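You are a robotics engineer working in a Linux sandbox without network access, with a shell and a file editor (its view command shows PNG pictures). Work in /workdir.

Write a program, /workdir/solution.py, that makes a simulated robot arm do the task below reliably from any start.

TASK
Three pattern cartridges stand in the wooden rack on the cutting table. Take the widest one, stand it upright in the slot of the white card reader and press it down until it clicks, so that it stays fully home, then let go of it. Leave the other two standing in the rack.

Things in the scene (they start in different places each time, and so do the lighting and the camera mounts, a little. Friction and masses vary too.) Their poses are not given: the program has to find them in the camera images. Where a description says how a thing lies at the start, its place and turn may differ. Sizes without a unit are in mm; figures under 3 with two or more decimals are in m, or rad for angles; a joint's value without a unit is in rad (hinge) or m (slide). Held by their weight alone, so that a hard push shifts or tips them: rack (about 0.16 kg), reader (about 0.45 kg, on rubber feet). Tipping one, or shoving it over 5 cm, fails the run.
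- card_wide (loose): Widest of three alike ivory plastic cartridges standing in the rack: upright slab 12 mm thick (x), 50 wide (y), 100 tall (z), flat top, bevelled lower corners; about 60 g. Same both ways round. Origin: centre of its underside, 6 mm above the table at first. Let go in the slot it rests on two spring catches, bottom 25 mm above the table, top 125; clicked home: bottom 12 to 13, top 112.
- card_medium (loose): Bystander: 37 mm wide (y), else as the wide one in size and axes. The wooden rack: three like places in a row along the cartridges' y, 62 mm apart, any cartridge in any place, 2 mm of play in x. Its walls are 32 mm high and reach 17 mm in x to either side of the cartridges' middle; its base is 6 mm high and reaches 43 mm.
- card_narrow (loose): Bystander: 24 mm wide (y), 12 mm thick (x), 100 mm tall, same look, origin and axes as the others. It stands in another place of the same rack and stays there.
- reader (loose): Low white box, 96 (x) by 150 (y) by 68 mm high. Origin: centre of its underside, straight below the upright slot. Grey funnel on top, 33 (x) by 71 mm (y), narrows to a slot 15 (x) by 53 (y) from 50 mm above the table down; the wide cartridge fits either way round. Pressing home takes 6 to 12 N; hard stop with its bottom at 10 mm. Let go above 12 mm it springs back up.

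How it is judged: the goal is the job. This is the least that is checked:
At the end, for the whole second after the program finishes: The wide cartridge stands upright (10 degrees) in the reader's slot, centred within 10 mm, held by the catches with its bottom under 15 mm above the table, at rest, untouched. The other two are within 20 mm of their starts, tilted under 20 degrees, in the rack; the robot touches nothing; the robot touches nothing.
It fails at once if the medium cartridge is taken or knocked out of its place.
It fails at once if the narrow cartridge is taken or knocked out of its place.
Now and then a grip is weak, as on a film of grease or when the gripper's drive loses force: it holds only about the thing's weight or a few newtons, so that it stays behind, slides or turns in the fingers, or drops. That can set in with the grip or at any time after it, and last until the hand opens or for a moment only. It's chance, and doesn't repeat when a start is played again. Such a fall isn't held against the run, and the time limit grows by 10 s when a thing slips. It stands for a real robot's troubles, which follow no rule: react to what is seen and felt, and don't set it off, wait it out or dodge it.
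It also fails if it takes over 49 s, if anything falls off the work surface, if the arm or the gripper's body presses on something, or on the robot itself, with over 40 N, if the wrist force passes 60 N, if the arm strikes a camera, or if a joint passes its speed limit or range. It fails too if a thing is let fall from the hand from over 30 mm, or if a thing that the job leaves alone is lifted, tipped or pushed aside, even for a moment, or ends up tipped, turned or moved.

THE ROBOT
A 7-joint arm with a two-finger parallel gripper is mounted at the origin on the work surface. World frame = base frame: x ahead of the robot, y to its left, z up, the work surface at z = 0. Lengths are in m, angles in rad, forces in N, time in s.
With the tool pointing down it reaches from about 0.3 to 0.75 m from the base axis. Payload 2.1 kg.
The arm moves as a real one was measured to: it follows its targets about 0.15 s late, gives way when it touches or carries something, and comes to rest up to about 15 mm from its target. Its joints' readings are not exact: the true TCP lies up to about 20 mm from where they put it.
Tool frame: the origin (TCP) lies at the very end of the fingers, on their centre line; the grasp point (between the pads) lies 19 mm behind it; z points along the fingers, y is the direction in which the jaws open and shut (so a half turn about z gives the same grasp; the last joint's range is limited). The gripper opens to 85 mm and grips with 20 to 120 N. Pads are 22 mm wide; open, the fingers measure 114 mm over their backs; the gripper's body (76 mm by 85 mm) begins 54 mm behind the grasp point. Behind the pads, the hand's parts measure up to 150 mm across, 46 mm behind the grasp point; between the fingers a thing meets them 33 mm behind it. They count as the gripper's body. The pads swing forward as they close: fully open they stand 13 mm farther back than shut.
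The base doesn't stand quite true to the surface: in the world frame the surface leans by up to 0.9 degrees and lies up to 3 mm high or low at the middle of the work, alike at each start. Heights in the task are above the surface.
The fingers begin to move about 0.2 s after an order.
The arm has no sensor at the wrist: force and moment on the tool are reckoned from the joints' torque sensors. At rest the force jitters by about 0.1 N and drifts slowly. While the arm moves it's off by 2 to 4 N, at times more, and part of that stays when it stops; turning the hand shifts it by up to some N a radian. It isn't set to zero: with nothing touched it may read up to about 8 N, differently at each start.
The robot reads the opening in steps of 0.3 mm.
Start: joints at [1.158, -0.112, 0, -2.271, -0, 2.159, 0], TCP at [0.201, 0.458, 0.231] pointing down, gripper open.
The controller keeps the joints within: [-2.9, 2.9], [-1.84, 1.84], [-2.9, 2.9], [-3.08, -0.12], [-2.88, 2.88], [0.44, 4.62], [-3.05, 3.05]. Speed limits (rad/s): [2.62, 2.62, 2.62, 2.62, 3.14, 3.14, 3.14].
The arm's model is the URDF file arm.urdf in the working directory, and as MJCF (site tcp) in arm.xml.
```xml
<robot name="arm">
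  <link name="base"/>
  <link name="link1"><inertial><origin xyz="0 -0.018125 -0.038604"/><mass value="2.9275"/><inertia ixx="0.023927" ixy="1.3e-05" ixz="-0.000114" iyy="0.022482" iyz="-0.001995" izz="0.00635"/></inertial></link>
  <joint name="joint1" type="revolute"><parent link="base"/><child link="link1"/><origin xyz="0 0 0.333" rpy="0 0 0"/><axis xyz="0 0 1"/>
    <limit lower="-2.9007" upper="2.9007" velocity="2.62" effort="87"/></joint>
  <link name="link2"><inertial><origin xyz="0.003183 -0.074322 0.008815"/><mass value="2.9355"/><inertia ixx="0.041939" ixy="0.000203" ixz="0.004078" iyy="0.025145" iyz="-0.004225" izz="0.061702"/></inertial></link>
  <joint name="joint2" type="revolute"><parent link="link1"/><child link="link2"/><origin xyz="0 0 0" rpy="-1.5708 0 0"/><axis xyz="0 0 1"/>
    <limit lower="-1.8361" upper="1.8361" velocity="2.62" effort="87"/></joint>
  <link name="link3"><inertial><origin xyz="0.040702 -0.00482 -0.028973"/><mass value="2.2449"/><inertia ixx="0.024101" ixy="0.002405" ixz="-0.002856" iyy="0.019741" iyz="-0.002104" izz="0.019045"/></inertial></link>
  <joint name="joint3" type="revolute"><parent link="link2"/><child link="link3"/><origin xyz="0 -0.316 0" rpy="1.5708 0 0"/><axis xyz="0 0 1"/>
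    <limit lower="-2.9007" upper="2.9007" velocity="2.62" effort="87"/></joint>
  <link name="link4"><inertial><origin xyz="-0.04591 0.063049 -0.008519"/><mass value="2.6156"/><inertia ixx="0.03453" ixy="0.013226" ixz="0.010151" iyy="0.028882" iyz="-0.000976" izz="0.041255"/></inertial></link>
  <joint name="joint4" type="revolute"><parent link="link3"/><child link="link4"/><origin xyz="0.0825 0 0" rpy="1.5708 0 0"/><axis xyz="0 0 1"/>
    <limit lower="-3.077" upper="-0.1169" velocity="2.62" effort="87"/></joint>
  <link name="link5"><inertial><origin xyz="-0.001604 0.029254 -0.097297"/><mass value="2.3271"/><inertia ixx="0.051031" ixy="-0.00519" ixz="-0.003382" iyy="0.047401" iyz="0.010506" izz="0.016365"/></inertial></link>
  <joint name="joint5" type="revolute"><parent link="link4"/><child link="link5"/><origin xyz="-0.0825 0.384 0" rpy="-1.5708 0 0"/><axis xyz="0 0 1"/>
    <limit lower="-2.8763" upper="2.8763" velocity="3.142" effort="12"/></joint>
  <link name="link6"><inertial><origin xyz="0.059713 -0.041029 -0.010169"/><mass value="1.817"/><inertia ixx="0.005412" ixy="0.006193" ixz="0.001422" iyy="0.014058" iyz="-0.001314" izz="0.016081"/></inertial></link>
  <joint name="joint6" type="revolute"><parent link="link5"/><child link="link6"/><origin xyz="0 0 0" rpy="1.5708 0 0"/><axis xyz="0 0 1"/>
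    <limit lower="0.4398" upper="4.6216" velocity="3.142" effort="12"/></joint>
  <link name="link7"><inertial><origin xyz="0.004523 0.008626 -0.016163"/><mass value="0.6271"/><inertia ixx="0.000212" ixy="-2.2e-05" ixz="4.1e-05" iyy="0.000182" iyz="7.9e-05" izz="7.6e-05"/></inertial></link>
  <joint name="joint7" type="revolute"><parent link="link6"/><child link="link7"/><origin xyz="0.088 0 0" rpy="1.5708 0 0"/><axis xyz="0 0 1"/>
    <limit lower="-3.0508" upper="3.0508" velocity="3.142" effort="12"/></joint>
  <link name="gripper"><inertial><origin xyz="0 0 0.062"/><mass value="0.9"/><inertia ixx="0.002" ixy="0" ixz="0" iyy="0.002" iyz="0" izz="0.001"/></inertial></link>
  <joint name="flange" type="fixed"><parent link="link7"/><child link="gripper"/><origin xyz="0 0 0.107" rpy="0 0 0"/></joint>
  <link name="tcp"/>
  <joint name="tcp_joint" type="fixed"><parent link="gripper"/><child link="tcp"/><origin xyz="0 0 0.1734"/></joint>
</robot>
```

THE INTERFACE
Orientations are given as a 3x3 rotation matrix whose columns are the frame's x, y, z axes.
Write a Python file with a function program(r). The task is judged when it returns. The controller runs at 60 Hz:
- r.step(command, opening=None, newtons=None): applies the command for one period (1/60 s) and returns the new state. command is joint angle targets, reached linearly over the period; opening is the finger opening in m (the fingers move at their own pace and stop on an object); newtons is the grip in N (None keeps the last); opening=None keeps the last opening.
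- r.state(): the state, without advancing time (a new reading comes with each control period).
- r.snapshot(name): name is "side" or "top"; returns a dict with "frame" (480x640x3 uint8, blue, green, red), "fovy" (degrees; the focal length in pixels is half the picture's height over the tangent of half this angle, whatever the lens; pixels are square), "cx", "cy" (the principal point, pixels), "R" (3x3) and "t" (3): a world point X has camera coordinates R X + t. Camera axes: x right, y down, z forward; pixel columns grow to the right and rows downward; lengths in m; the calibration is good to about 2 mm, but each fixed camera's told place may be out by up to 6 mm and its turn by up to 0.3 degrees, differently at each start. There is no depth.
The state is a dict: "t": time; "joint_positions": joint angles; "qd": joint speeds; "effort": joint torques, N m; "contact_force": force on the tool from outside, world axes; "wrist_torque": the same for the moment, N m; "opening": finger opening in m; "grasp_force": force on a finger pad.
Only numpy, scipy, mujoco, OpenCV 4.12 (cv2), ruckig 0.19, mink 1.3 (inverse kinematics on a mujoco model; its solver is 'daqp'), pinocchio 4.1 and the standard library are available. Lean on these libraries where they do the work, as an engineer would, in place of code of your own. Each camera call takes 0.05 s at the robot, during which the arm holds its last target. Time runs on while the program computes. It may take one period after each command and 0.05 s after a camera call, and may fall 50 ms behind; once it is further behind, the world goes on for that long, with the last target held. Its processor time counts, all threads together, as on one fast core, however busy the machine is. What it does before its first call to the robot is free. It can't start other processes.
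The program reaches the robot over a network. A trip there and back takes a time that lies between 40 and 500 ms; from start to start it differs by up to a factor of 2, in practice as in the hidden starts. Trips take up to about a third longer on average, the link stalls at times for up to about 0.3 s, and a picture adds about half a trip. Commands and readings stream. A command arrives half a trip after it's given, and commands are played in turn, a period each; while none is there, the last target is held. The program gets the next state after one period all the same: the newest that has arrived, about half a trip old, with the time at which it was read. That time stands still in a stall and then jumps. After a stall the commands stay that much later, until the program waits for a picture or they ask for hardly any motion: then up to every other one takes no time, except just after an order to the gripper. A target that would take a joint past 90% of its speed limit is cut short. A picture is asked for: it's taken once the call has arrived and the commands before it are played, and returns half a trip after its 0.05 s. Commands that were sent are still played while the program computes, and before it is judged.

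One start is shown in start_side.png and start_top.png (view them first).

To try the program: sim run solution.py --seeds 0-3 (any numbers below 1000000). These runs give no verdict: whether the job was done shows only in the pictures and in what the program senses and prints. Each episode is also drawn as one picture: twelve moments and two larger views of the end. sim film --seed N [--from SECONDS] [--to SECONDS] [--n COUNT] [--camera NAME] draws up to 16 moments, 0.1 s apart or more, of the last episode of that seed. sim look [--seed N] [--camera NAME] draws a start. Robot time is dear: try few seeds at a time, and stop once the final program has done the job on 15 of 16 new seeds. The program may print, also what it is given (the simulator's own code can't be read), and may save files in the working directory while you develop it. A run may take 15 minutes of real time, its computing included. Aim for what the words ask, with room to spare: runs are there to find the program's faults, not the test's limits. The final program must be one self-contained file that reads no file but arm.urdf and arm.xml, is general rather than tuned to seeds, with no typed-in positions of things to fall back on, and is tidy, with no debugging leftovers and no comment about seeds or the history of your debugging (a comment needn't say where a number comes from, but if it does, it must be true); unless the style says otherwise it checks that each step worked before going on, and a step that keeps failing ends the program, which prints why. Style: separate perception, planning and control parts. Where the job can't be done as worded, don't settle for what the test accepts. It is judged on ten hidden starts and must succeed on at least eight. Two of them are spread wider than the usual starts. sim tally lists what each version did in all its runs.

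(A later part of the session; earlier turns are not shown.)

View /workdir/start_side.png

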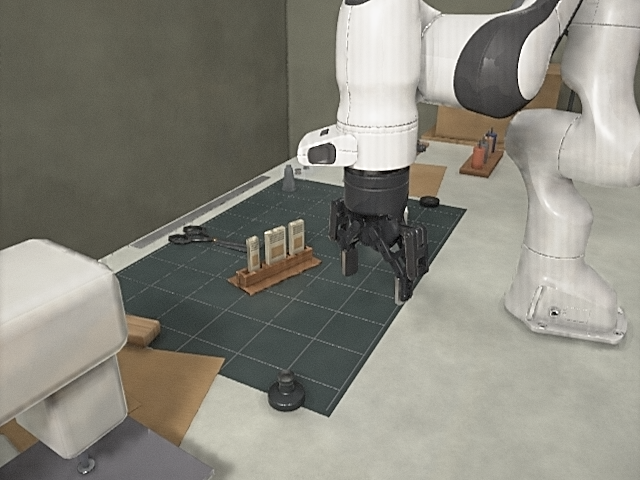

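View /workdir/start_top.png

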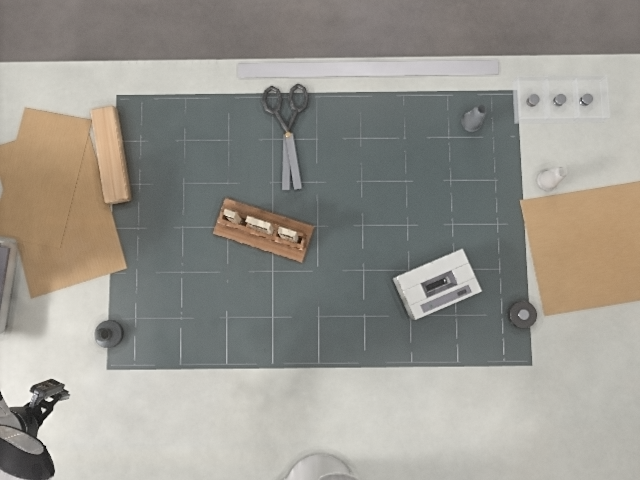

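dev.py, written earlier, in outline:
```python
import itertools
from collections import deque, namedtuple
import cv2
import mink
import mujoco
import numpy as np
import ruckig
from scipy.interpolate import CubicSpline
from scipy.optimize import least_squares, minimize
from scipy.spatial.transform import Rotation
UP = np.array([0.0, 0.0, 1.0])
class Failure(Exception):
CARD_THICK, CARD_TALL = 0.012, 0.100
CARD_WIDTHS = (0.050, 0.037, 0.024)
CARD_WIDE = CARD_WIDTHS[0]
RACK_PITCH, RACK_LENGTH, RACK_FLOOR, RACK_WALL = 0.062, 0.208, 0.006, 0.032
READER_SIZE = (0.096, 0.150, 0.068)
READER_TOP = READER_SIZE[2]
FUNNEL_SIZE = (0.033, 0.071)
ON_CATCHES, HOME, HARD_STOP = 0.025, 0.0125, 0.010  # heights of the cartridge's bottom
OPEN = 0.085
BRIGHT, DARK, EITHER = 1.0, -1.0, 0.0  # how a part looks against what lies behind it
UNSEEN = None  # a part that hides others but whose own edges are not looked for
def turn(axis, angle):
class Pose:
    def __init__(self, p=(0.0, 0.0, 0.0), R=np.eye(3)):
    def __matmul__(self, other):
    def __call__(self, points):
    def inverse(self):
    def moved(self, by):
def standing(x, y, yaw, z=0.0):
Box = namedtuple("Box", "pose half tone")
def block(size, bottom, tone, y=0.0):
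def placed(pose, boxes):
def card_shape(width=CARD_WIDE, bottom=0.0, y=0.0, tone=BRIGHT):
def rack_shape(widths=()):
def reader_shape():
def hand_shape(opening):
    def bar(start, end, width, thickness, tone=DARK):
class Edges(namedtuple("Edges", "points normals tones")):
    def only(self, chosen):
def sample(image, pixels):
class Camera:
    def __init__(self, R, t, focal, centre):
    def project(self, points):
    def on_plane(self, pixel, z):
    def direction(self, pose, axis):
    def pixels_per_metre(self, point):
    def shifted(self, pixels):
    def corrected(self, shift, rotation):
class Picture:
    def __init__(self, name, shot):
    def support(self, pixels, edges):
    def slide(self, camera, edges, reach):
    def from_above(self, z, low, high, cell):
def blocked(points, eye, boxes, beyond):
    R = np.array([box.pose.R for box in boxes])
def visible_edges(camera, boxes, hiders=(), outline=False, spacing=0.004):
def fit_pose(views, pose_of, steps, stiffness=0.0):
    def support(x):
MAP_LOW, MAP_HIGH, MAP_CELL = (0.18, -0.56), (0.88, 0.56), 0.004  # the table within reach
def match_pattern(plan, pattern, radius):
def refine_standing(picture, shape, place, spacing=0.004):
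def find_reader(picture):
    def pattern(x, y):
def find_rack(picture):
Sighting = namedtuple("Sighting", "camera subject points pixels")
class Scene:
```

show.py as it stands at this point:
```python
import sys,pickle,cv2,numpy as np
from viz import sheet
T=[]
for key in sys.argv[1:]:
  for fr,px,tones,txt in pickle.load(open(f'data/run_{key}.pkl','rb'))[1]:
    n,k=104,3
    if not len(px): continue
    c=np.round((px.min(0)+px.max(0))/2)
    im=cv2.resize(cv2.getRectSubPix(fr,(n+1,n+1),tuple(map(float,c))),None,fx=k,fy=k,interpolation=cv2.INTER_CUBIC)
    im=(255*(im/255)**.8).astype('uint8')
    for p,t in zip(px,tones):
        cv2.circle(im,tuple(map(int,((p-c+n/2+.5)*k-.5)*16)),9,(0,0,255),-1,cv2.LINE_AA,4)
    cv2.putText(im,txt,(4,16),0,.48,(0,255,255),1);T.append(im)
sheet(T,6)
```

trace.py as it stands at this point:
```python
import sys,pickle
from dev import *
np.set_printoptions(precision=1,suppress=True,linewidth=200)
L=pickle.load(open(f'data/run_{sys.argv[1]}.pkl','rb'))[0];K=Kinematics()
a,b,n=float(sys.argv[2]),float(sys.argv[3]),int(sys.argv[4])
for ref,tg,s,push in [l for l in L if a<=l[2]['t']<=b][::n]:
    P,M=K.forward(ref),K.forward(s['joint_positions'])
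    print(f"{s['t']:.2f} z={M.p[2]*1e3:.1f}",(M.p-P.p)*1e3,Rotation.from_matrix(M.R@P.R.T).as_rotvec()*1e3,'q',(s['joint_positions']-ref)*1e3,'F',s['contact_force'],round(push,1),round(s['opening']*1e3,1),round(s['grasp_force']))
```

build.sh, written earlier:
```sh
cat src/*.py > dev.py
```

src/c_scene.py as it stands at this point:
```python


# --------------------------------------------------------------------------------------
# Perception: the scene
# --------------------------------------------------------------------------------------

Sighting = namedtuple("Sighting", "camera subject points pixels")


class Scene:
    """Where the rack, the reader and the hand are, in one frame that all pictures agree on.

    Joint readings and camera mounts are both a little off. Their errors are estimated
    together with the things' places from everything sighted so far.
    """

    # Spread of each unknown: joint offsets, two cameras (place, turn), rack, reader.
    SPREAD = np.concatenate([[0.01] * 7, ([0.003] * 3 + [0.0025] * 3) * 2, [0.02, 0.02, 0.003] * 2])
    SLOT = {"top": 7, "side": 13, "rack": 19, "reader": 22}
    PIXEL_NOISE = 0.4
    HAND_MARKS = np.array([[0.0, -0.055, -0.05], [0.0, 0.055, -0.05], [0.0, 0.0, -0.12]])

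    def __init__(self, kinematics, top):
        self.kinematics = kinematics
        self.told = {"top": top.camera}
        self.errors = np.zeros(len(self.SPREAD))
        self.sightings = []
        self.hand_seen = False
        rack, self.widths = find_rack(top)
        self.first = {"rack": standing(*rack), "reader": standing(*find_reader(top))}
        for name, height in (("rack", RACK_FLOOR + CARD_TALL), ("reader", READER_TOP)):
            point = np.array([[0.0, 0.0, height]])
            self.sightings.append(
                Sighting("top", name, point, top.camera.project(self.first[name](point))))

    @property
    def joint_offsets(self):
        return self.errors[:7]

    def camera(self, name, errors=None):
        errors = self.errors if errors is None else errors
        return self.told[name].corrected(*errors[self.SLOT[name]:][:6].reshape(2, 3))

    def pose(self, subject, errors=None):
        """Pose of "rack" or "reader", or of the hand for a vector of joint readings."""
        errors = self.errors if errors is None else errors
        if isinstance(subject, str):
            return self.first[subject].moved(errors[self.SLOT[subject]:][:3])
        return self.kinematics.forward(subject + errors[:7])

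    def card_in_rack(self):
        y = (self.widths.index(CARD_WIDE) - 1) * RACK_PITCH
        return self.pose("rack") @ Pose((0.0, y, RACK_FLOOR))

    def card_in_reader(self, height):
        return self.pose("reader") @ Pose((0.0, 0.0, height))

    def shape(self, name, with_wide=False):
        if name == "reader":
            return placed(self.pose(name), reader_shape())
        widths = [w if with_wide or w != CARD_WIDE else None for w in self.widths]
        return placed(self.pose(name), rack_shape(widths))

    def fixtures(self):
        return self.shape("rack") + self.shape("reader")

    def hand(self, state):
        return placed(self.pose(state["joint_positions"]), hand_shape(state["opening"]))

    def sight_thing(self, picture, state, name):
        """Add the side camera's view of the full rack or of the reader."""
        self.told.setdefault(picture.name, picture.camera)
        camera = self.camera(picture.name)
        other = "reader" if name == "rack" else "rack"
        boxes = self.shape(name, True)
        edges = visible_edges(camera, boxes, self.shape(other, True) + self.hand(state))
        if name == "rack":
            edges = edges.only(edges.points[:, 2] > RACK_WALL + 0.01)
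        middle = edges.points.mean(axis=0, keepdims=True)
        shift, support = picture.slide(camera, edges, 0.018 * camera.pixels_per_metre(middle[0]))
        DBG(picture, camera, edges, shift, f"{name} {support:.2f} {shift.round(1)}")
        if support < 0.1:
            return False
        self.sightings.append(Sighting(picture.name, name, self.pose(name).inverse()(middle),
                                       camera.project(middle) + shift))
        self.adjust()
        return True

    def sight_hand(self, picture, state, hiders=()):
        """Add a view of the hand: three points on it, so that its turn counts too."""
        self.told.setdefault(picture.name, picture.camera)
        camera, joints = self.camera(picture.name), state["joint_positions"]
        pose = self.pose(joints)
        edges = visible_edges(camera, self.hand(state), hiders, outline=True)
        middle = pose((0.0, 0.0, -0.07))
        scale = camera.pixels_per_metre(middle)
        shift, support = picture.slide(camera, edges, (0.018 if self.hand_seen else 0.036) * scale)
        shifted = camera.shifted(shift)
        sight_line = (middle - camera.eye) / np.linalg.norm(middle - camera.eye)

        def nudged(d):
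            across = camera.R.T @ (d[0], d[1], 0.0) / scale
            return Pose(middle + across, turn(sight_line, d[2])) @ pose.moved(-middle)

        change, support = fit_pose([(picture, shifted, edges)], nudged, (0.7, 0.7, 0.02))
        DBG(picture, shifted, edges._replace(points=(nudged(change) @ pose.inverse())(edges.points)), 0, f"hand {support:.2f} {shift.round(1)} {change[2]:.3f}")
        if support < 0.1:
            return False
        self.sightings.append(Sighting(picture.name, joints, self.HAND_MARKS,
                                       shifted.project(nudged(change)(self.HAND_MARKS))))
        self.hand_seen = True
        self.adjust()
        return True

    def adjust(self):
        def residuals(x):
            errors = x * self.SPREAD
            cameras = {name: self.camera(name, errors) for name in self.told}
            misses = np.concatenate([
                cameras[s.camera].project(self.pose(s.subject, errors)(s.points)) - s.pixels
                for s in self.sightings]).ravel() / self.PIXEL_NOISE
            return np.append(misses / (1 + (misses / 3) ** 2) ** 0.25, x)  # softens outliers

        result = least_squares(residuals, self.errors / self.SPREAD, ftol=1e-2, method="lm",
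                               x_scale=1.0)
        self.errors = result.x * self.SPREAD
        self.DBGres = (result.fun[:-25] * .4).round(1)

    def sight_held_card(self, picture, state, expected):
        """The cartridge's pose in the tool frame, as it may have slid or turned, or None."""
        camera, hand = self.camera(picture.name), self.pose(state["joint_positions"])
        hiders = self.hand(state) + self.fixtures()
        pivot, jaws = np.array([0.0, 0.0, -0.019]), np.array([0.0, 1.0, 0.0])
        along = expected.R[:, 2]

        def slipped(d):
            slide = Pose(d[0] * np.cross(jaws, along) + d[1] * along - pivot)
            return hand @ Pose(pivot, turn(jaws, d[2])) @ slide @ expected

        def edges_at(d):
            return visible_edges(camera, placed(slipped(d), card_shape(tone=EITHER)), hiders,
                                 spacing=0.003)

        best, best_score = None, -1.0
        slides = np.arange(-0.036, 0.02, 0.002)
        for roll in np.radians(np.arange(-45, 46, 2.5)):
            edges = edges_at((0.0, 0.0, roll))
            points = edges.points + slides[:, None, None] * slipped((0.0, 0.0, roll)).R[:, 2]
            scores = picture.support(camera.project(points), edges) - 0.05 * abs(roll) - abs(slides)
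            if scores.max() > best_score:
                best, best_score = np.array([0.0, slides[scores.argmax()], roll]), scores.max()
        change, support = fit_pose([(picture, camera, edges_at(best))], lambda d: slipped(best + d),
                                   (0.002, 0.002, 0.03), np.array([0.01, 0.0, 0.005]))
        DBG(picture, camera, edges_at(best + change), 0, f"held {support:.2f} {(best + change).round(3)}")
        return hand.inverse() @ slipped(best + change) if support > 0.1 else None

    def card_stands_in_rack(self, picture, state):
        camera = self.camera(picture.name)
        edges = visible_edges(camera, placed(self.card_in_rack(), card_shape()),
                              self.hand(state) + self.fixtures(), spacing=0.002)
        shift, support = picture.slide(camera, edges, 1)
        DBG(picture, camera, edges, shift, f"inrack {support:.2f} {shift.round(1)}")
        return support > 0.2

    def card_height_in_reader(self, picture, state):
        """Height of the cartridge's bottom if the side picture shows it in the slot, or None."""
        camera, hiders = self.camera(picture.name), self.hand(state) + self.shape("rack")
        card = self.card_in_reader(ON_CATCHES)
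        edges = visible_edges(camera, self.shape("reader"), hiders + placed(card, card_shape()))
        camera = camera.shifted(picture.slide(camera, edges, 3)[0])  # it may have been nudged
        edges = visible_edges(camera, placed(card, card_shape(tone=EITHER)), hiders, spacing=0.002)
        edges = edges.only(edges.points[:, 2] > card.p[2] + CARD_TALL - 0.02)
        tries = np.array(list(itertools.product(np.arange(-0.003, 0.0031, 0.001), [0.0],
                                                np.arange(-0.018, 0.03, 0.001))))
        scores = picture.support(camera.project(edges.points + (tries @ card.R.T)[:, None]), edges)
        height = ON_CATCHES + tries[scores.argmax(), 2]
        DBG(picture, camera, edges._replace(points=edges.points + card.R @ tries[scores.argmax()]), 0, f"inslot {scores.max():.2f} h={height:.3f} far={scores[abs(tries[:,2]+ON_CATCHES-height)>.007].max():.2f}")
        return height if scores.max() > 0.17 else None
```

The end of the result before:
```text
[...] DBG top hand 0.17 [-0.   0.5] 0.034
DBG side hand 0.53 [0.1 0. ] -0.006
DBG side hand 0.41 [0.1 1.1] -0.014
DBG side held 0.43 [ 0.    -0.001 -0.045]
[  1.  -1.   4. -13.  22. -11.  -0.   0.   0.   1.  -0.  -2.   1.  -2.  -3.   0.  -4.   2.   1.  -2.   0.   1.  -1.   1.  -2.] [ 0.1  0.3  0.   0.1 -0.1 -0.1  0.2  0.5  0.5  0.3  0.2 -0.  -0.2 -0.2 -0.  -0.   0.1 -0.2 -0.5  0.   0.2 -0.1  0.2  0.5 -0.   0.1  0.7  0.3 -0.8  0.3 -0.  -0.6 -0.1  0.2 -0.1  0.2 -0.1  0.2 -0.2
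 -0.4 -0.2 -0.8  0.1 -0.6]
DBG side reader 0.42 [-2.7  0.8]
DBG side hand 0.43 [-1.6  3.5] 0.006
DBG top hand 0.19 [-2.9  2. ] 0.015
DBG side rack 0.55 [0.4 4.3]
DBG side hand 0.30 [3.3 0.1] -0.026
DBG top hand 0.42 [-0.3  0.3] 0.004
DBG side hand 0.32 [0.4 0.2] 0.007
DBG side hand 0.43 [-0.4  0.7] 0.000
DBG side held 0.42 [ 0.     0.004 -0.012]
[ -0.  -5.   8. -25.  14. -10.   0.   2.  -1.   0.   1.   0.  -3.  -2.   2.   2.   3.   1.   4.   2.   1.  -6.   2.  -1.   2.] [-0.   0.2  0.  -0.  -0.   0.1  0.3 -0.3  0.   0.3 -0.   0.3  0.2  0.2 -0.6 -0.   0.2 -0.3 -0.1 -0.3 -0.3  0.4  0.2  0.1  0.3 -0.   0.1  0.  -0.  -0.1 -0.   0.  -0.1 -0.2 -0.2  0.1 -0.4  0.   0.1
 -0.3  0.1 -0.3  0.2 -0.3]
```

```bash
cd /workdir; cat > t4.py <<'E'
from dev import *
import dev,pickle,sys
dev.print=lambda *a:None
K=Kinematics()
for key in "616340 7c337b 1961d3 d6cb9e a65ec8".split():
    raw=pickle.load(open(f'data/run_{key}.pkl','rb'))[2]
    for n,x,s in raw[1:6]:
        p=Picture(n,x);e=visible_edges(p.camera,placed(K.forward(s['joint_positions']),hand_shape(s['opening'])),outline=True);out=[]
        t=np.arange(-20,20.1,.5);sh=np.stack(np.meshgrid(t,t),-1).reshape(-1,2)
        for w in (1,.5,0):
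            sc=p.support(p.camera.project(e.points)+sh[:,None],e._replace(tones=e.tones*w));b=sh[sc.argmax()]
            out.append(f"{b} {sc.max():.2f}/{sc[np.linalg.norm(sh-b,axis=1)>4].max():.2f}")
        print(key,n,*out,sep=' | ')
E
python t4.py
```

```text
616340 | side | [2.5 6. ] 0.37/0.14 | [2.5 6. ] 0.38/0.19 | [2. 6.] 0.39/0.23
616340 | top | [-2.  2.] 0.37/0.23 | [-2.  2.] 0.38/0.25 | [-2.  2.] 0.38/0.27
616340 | side | [4.5 8. ] 0.37/0.18 | [4.5 8. ] 0.38/0.21 | [4.5 8. ] 0.39/0.25
616340 | top | [-2.  3.] 0.34/0.19 | [-1.5  3. ] 0.35/0.21 | [-1.5  3. ] 0.36/0.25
616340 | side | [3. 7.] 0.30/0.14 | [3. 7.] 0.31/0.17 | [3. 7.] 0.33/0.20
7c337b | side | [3.  5.5] 0.25/0.11 | [2.5 5. ] 0.26/0.14 | [2.5 5. ] 0.27/0.16
7c337b | top | [-6.   8.5] 0.34/0.20 | [-6.   8.5] 0.34/0.23 | [-6.   8.5] 0.35/0.26
7c337b | side | [-2.  3.] 0.36/0.09 | [-2.   2.5] 0.36/0.13 | [-2.  2.] 0.38/0.18
7c337b | top | [-11.5   2.5] 0.28/0.13 | [-11.5   2.5] 0.30/0.16 | [-11.5   2.5] 0.31/0.19
7c337b | side | [1.5 5. ] 0.47/0.15 | [1.5 5. ] 0.47/0.19 | [1.5 5. ] 0.47/0.23
1961d3 | side | [-1.5  3.5] 0.45/0.18 | [-1.5  3.5] 0.46/0.21 | [-1.5  3.5] 0.47/0.26
1961d3 | top | [-2.   1.5] 0.37/0.18 | [-2.   1.5] 0.38/0.20 | [-2.   1.5] 0.39/0.22
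1961d3 | side | [0.  6.5] 0.32/0.17 | [0.  6.5] 0.33/0.19 | [0.  6.5] 0.33/0.21
1961d3 | top | [-2.  3.] 0.36/0.23 | [-2.  3.] 0.37/0.25 | [-2.  3.] 0.37/0.27
1961d3 | side | [-1.5  5. ] 0.39/0.18 | [-1.5  5. ] 0.40/0.22 | [-1.5  5. ] 0.40/0.25
d6cb9e | side | [2.5 2.5] 0.37/0.19 | [2.5 2.5] 0.37/0.20 | [2.5 2.5] 0.38/0.22
d6cb9e | top | [0. 5.] 0.40/0.24 | [0. 5.] 0.41/0.26 | [0.  5.5] 0.41/0.27
d6cb9e | side | [-2.  -0.5] 0.41/0.13 | [-2.  -0.5] 0.42/0.18 | [-2. -1.] 0.42/0.21
d6cb9e | top | [-5. -1.] 0.16/0.08 | [-4. -1.] 0.22/0.14 | [-3.5 -1. ] 0.28/0.23
d6cb9e | side | [0. 1.] 0.51/0.20 | [0. 1.] 0.52/0.24 | [0. 1.] 0.52/0.28
a65ec8 | side | [-3.  4.] 0.42/0.14 | [-3.  4.] 0.43/0.18 | [-3.  4.] 0.43/0.23
a65ec8 | top | [-6.5  3. ] 0.17/0.07 | [-6.5  3. ] 0.23/0.12 | [-6.5  3.5] 0.28/0.19
a65ec8 | side | [3. 8.] 0.25/0.15 | [3.  8.5] 0.27/0.17 | [3.  8.5] 0.29/0.19
a65ec8 | top | [0.  7.5] 0.34/0.21 | [1. 8.] 0.34/0.21 | [1. 8.] 0.36/0.25
a65ec8 | side | [2.5 7.5] 0.29/0.23 | [2.5 7.5] 0.30/0.25 | [2.5 5.5] 0.31/0.27
```

```bash
cd /workdir; python - <<'E'
s=open('src/c_scene.py').read()
a=s.index("    def sight_hand");b=s.index("    def adjust")
s=s[:a]+'''    def sight_hand(self, picture, state, hiders=()):
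        """Add a view of the hand. Returns whether it was found."""
        self.told.setdefault(picture.name, picture.camera)
        edges = visible_edges(self.camera(picture.name), self.hand(state), hiders, outline=True)
        if picture.name == "top":  # seen from above, the black links may glare
            edges = edges._replace(tones=edges.tones / 2)
        found = self.sight_carried(picture, state, edges, self.HAND_MARKS,
                                   0.018 if self.hand_seen else 0.036)
        self.hand_seen |= found
        return found

    def sight_carried(self, picture, state, edges, marks, reach):
        """Find edges that move with the hand, and note where that puts the tool-frame marks."""
        camera, joints = self.camera(picture.name), state["joint_positions"]
        pose = self.pose(joints)
        middle = pose(marks).mean(axis=0)
        scale = camera.pixels_per_metre(middle)
        camera = camera.shifted(picture.slide(camera, edges, reach * scale)[0])
        sight_line = (middle - camera.eye) / np.linalg.norm(middle - camera.eye)

        def nudged(d):
            across = camera.R.T @ (d[0], d[1], 0.0) / scale
            return Pose(middle + across, turn(sight_line, d[2])) @ pose.moved(-middle)

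        change, support = fit_pose([(picture, camera, edges)], nudged, (0.7, 0.7, 0.02))
        DBG(picture, camera, edges._replace(points=(nudged(change) @ pose.inverse())(edges.points)), 0, f"hand {support:.2f} {(camera.centre-picture.camera.centre+change[:2]).round(1)} {change[2]:.3f}")
        if support < 0.12:
            return False
        self.sightings.append(
            Sighting(picture.name, joints, marks, camera.project(nudged(change)(marks))))
        self.adjust()
        return True

'''+s[b:]
s=s.replace('''        return hand.inverse() @ slipped(best + change) if support > 0.1 else None
''','''        if support < 0.12:
            return None
        if (np.abs(best + change) > (0.003, 0.005, 0.09)).any():
            return hand.inverse() @ slipped(best + change)
        # It sits as it was gripped, so it is one more mark to calibrate the hand by.
        marks = expected([[0.0, 0.0, 0.0], [0.0, 0.0, 0.07]])
        self.sight_carried(picture, state, edges_at(np.zeros(3)), marks, 0.005)
        return expected
''')
open('src/c_scene.py','w').write(s)
E
cat > hook_drop.py <<'E'

_step=Arm.step;_carry=Job.carry;CNT=[None,0]
def carry(self):
    if not CNT[1]:
        import zlib
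        CNT[1]=1;CNT[0]=int(np.random.default_rng(zlib.crc32(self.scene.told["top"].t.tobytes())).uniform(*DROPRANGE));print("DROP after",CNT[0])
    _carry(self)
def step(self,reference,correct=True,push=0.,opening=None,newtons=None):
    if CNT[0] is not None:
        CNT[0]-=1
        if CNT[0]==0: opening=.0135
        if CNT[0]==-18: opening=0.
    _step(self,reference,correct,push,opening,newtons)
Arm.step=step;Job.carry=carry
E
sh build.sh; (cat dev.py hook_drop.py; echo "DROPRANGE=(25,140)") > devdrop.py; sim run devdrop.py --seeds 5-9 | grep -v settle
```

```text
seed 5: ran (22.3 s, 0.43 s of it while the program computed)
  peaks (forces smoothed over 0.04 s; joint_speed as a share of its limit): {'wrist_N': 5.69, 'joint_speed': 0.54}
  printed:
    DBG rack [ 0.5779 -0.2099  0.1842] (0.024, 0.037, 0.05) 0.91 0.26 0.15 [-0.     0.001 -0.001]
    DBG reader [ 0.5306  0.2868 -0.3653] 0.75 0.67
    DBG side reader 0.60 [-0.4  2. ]
    DBG side hand 0.39 [4.5 3.3] -0.026
    DBG top hand 0.42 [-3.3  2.2] -0.000
    DBG side rack 0.29 [-3.8  2.8]
    DBG side hand 0.45 [-2.2 -1.1] 0.029
    DBG top hand 0.25 [-1.5  0.2] -0.002
    DBG side hand 0.54 [0.7 0.3] 0.007
    DBG opening 0.011193000000000002 70.23205876350403 11.7167
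    DROP after 138
    The cartridge slipped from the fingers; looking for it.
    DBG side inslot 0.07 h=0.007 far=0.04
    DBG side inrack 0.10 [ 2. -2.]
    ERR [  6. -13.   3. -21.  17. -16.  -7.  -0.   0.  -0.   0.   0.  -3.  -0.   1.   3.   2.  -0.   3.   2.   0.  -4.  -1.  -0.   1.] RES 1.2
    DBG side rackmoved 0.28 [-0.8 -3.4]
    readermoved 0.41 [0.4 0. ]
    Stopped: fallen.
    KEY a83ccd 20.9833
seed 6: ran (20.67 s, 0.47 s of it while the program computed)
  peaks (forces smoothed over 0.04 s; joint_speed as a share of its limit): {'wrist_N': 8.28, 'joint_speed': 0.67}
  printed:
    DBG rack [ 0.4672  0.2288 -0.0007] (0.05, 0.037, 0.024) 0.93 0.49 0.23 [ 0.     0.001 -0.01 ]
    DBG reader [ 0.4787 -0.1235 -0.1294] 0.85 0.68
    DBG side reader 0.52 [-1.3 -1.4]
    DBG side hand 0.41 [-1.5  1.2] 0.019
    DBG top hand 0.24 [-3.2  0.1] 0.002
    DBG side rack 0.43 [-1.7  2.1]
    DBG side hand 0.30 [3.2 1. ] -0.009
    DBG top hand 0.37 [ 1.1 -0.1] 0.008
    DBG side hand 0.28 [0.7 1.3] -0.016
    DBG opening 0.010920000000000001 68.63137722015381 11.3583
    DROP after 55
    The cartridge slipped from the fingers; looking for it.
    DBG side inslot 0.07 h=0.021 far=0.06
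    DBG side inrack -0.01 [2.  0.4]
    ERR [  5.  -2.   8. -11.  20. -11.   2.  -0.   2.  -1.  -2.   1.   1.   0.  -2.  -0.  -1.  -1.  -1.   2.   4.  -1.   1.   4.   4.] RES 0.7
    DBG side rackmoved 0.39 [0.  1.1]
    readermoved 0.52 [-0.4 -0.1]
    Stopped: fallen.
    KEY babca7 19.3417
seed 7: ran (21.71 s, 0.33 s of it while the program computed)
  peaks (forces smoothed over 0.04 s; joint_speed as a share of its limit): {'wrist_N': 4.2, 'joint_speed': 0.53}
  printed:
    DBG rack [ 0.5239 -0.0667 -0.1607] (0.024, 0.05, 0.037) 0.91 0.5 0.33 [-0.     0.001  0.004]
    DBG reader [0.5084 0.2985 0.2598] 0.83 0.63
    DBG side reader 0.60 [-4.   2.4]
    DBG side hand 0.40 [3.8 3.8] -0.034
    DBG top hand 0.33 [-3.6  2.5] 0.012
    DBG side rack 0.48 [ 1.  -0.2]
    DBG side hand 0.37 [-0.2 -0.3] 0.001
    DBG top hand 0.41 [0.3 0.6] 0.001
    DBG side hand 0.47 [-0.2 -0.2] -0.006
    DBG opening 0.010920000000000001 69.16831612586975 11.225
    DROP after 77
    The cartridge slipped from the fingers; looking for it.
    DBG side inslot 0.07 h=0.028 far=0.06
    DBG side inrack 0.01 [-2. -2.]
    ERR [  4.   4.   7.  -6.  15. -14.  -2.   2.   1.   1.  -1.   1.   0.  -1.  -2.   0.  -1.   1.   1.   3.   2.  -0.   4.   4.  -3.] RES 0.5
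    DBG side rackmoved 0.48 [-0.5 -0.4]
    readermoved 0.61 [-0.1  0.4]
    Stopped: fallen.
    KEY 75db1e 20.3833
seed 8: ran (21.78 s, 0.33 s of it while the program computed)
  peaks (forces smoothed over 0.04 s; joint_speed as a share of its limit): {'wrist_N': 4.53, 'joint_speed': 0.59}
  printed:
    DBG rack [0.5054 0.134  0.1026] (0.05, 0.037, 0.024) 0.93 0.53 0.26 [-0.     0.001  0.005]
    DBG reader [ 0.5893 -0.1665 -0.1055] 0.84 0.64
    DBG side reader 0.52 [ 1.8 -1.4]
    DBG side hand 0.35 [-1.4  0.8] 0.023
    DBG top hand 0.21 [-1.4  1.6] 0.004
    DBG side rack 0.32 [0.5 1.1]
    DBG side hand 0.23 [ 5.3 -0.7] -0.023
    DBG top hand 0.37 [-1.4  0.2] 0.003
    DBG side hand 0.36 [-0.5  1.5] -0.007
    DBG opening 0.010920000000000001 69.34638261795044 11.7583
    DROP after 98
    The cartridge slipped from the fingers; looking for it.
    DBG side inslot 0.08 h=0.008 far=0.08
    DBG side inrack -0.07 [ 1.5 -1.8]
    ERR [  2.  -8.   4. -13.  18. -22.  -4.  -1.   1.  -2.  -0.  -2.  -2.   2.   4.  -1.   1.  -0.   1.  -3.   1.   1.  -4.   3.   4.] RES 0.9
    DBG side rackmoved 0.37 [-0.1  0.2]
    readermoved 0.49 [ 0.6 -0.6]
    Stopped: fallen.
    KEY c89af4 20.4583
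seed 9: ran (19.15 s, 0.37 s of it while the program computed)
  peaks (forces smoothed over 0.04 s; joint_speed as a share of its limit): {'wrist_N': 4.35, 'joint_speed': 0.53}
  printed:
    DBG rack [ 0.5993 -0.2052 -0.1234] (0.05, 0.037, 0.024) 0.92 0.35 0.17 [-0.     0.001 -0.007]
    DBG reader [0.6311 0.2054 0.3369] 0.8 0.67
    DBG side reader 0.57 [0.5 6.9]
    DBG side hand 0.35 [0.1 6.3] -0.036
    DBG top hand 0.43 [-1.8  0.4] 0.025
    DBG side rack 0.26 [-0.2 -0.5]
    DBG side hand 0.42 [-2.5 -0.5] 0.018
    DBG top hand 0.24 [-0.   1.7] 0.015
    DBG side hand 0.53 [0.6 0.6] -0.006
    DBG opening 0.010920000000000001 70.29860973358154 11.6
    DROP after 104
    The cartridge slipped from the fingers; looking for it.
    DBG side inslot 0.03 h=0.054 far=0.00
    DBG side inrack 0.15 [ 0.2 -0.9]
    ERR [  5.   3.   3. -13.  23. -12.  -3.  -4.  -1.  -1.   1.  -3.  -3.  -2.  -1.   4.   4.   2.   4.  -8.  -1.   2.  -8.  -1.  -4.] RES 0.6
    DBG side rackmoved 0.36 [0.8 0.2]
    readermoved 0.58 [0.  0.2]
    Stopped: fallen.
    KEY cf43b4 17.825
seed 5 drawn, picture: /workdir/pics/film_13_5.png
seed 6 drawn, picture: /workdir/pics/film_13_6.png
seed 7 drawn, picture: /workdir/pics/film_13_7.png
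seed 8 drawn, picture: /workdir/pics/film_13_8.png
seed 9 drawn, picture: /workdir/pics/film_13_9.png
5 run
```

```bash
cd /workdir; cat > showfall.py <<'E'
import pickle,cv2,numpy as np,sys
rows=[]
for k in sys.argv[1:]:
    raw=pickle.load(open(f'data/run_{k}.pkl','rb'))[2]
    top=[x for n,x,s in raw if n=='top'][-1]['frame'];side=[x for n,x,s in raw if n=='side'][-1]['frame']
    rows.append(np.hstack([cv2.resize(top[140:340,110:500],None,fx=2.5,fy=2.5,interpolation=2),cv2.resize(side[160:360,140:480],None,fx=2.5,fy=2.5,interpolation=2)]))
cv2.imwrite('m.png',np.vstack(rows))
E
python showfall.py a83ccd babca7 75db1e c89af4 cf43b4
```

View /workdir/m.png

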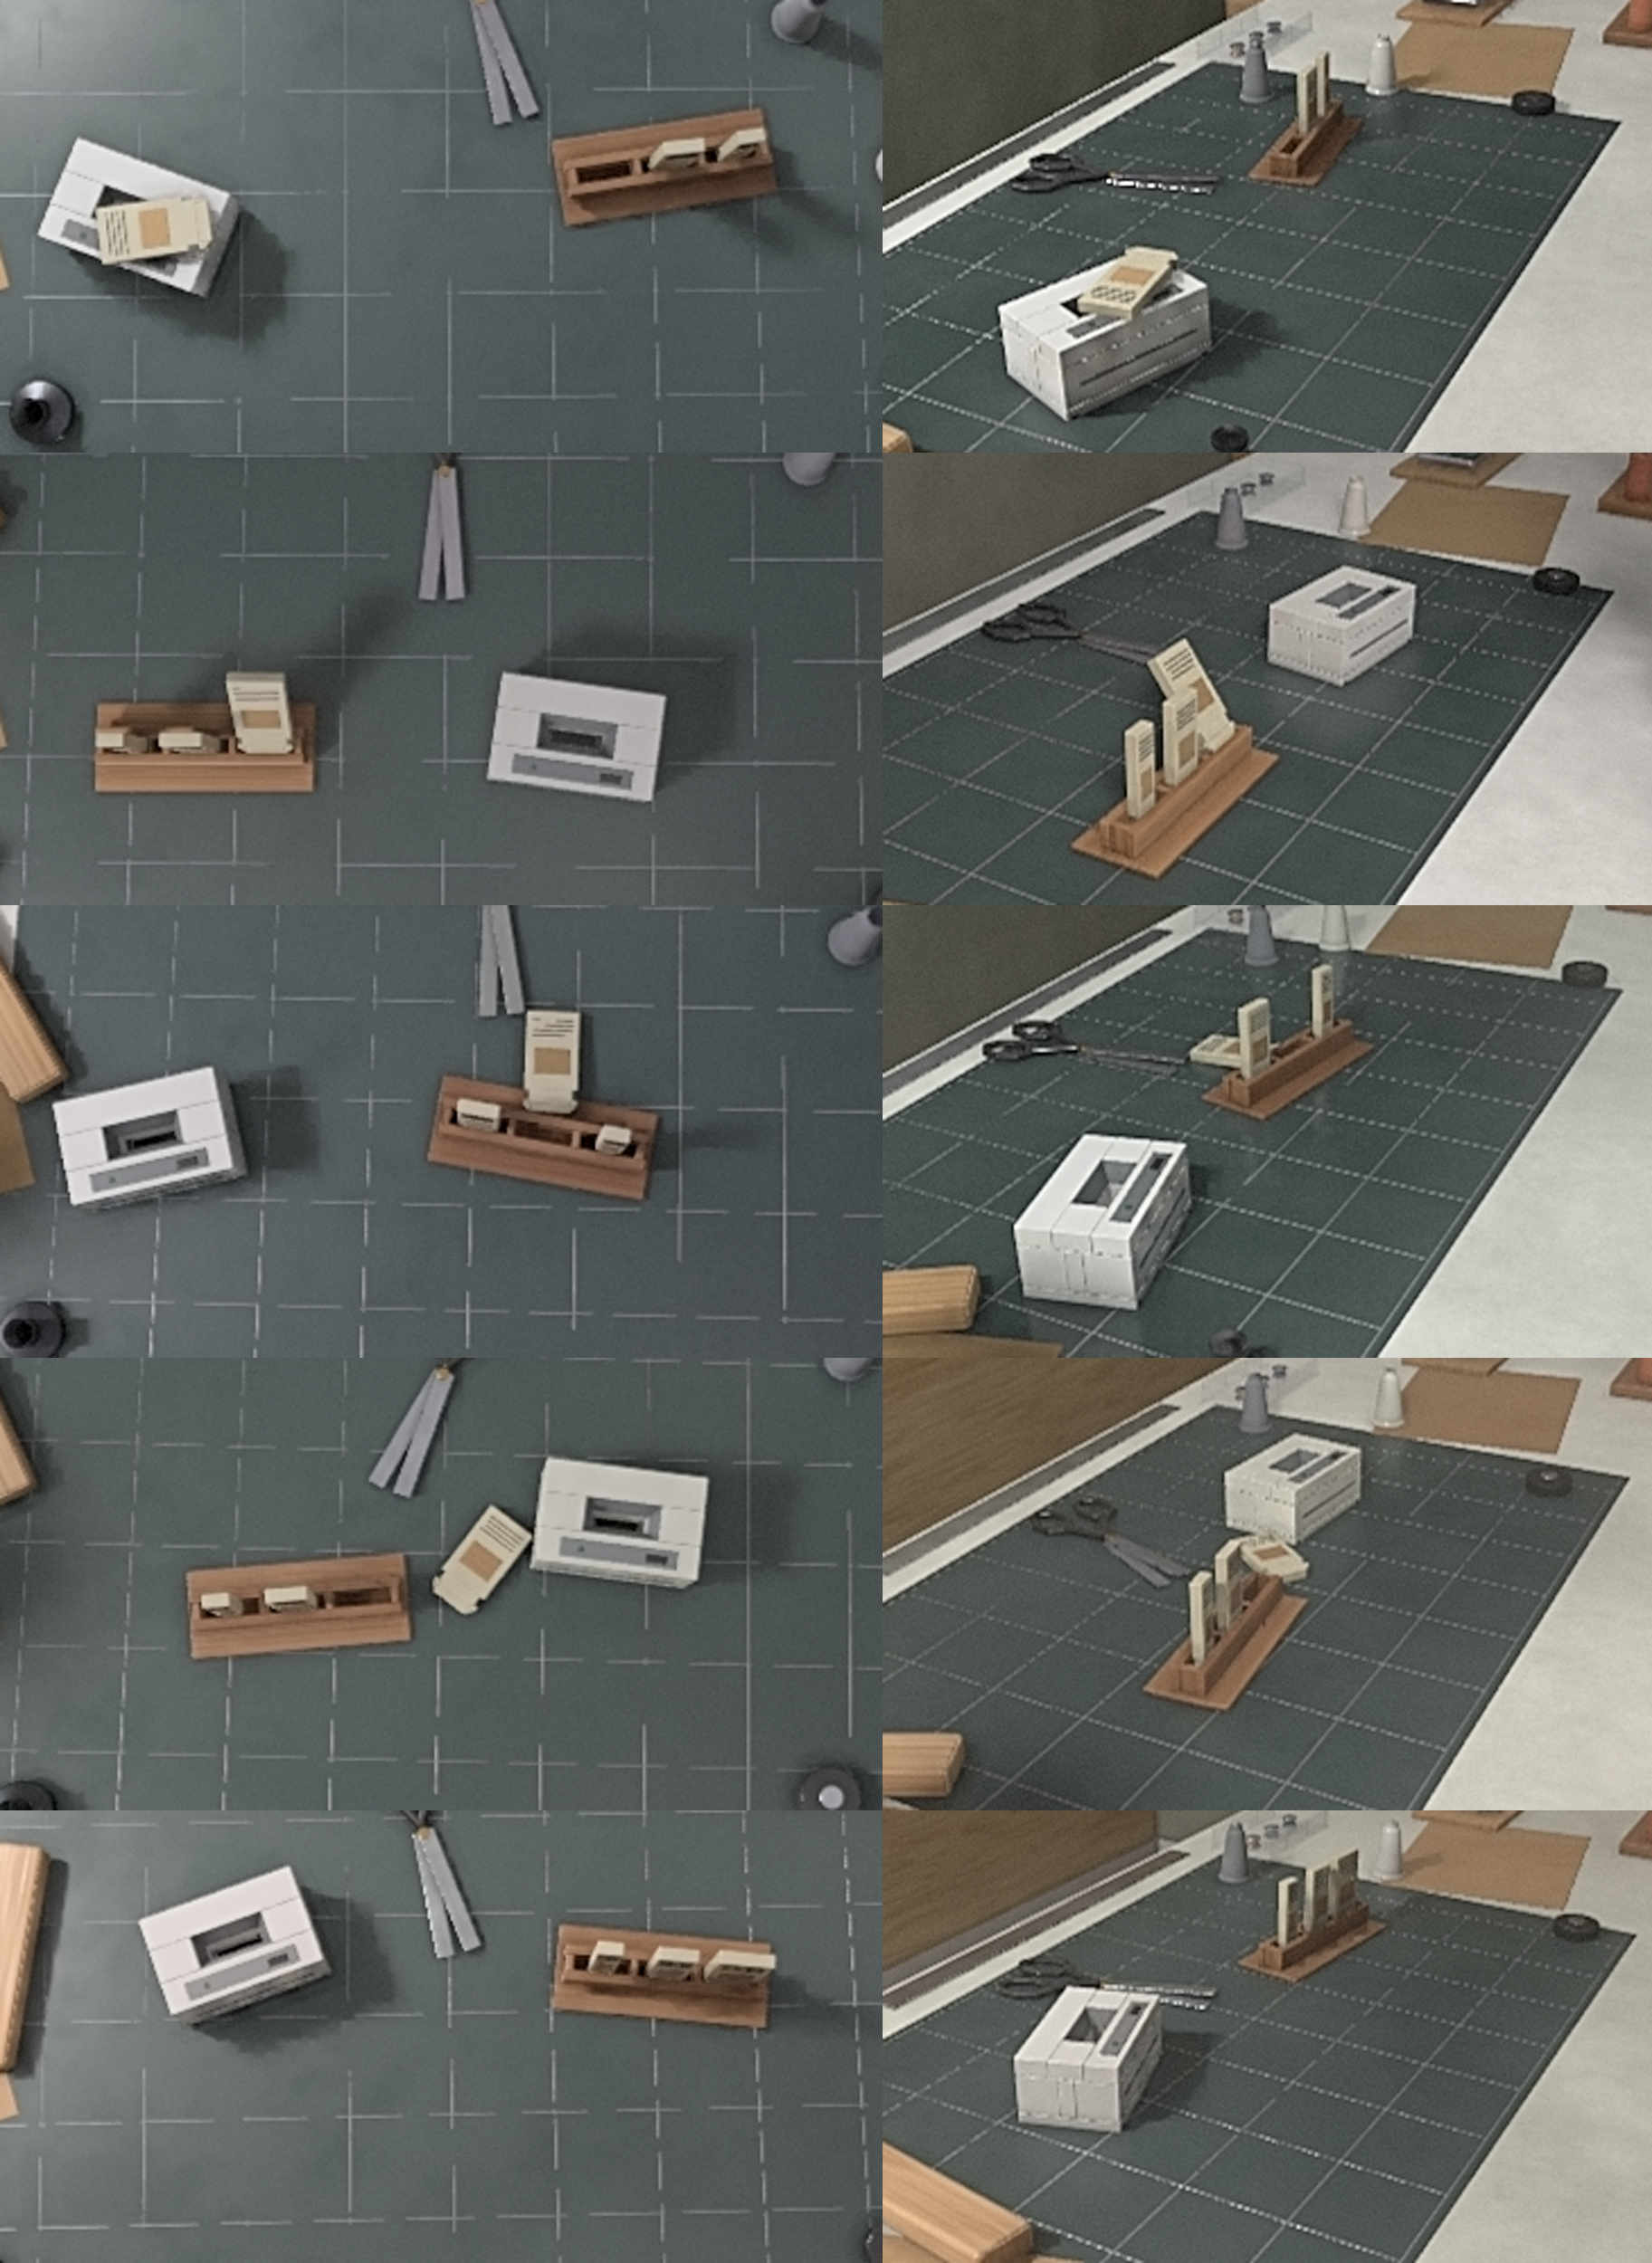

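```bash
cd /workdir; python show.py a83ccd cf43b4; python trace.py cf43b4 11.4 13.2 6 | awk '{print $1,$2,$(NF-1),$NF}'
```

View /workdir/m.png

```text
11.41 z=85.8 13.7 0
11.52 z=85.9 10.9 70
11.62 z=85.9 10.9 70
11.72 z=85.8 11.7 12
11.82 z=85.8 12.0 2
11.92 z=85.8 12.0 2
12.02 z=87.7 12.0 2
12.12 z=95.5 12.0 1
12.12 z=95.5 12.0 1
12.32 z=126.6 3.8 0
12.42 z=136.1 0.0 0
12.52 z=143.8 0.0 0
12.62 z=155.3 0.0 0
12.72 z=162.3 3.5 0
12.82 z=162.6 18.3 0
12.92 z=162.0 33.3 0
13.02 z=161.9 48.3 0
13.12 z=161.9 62.8 0
```

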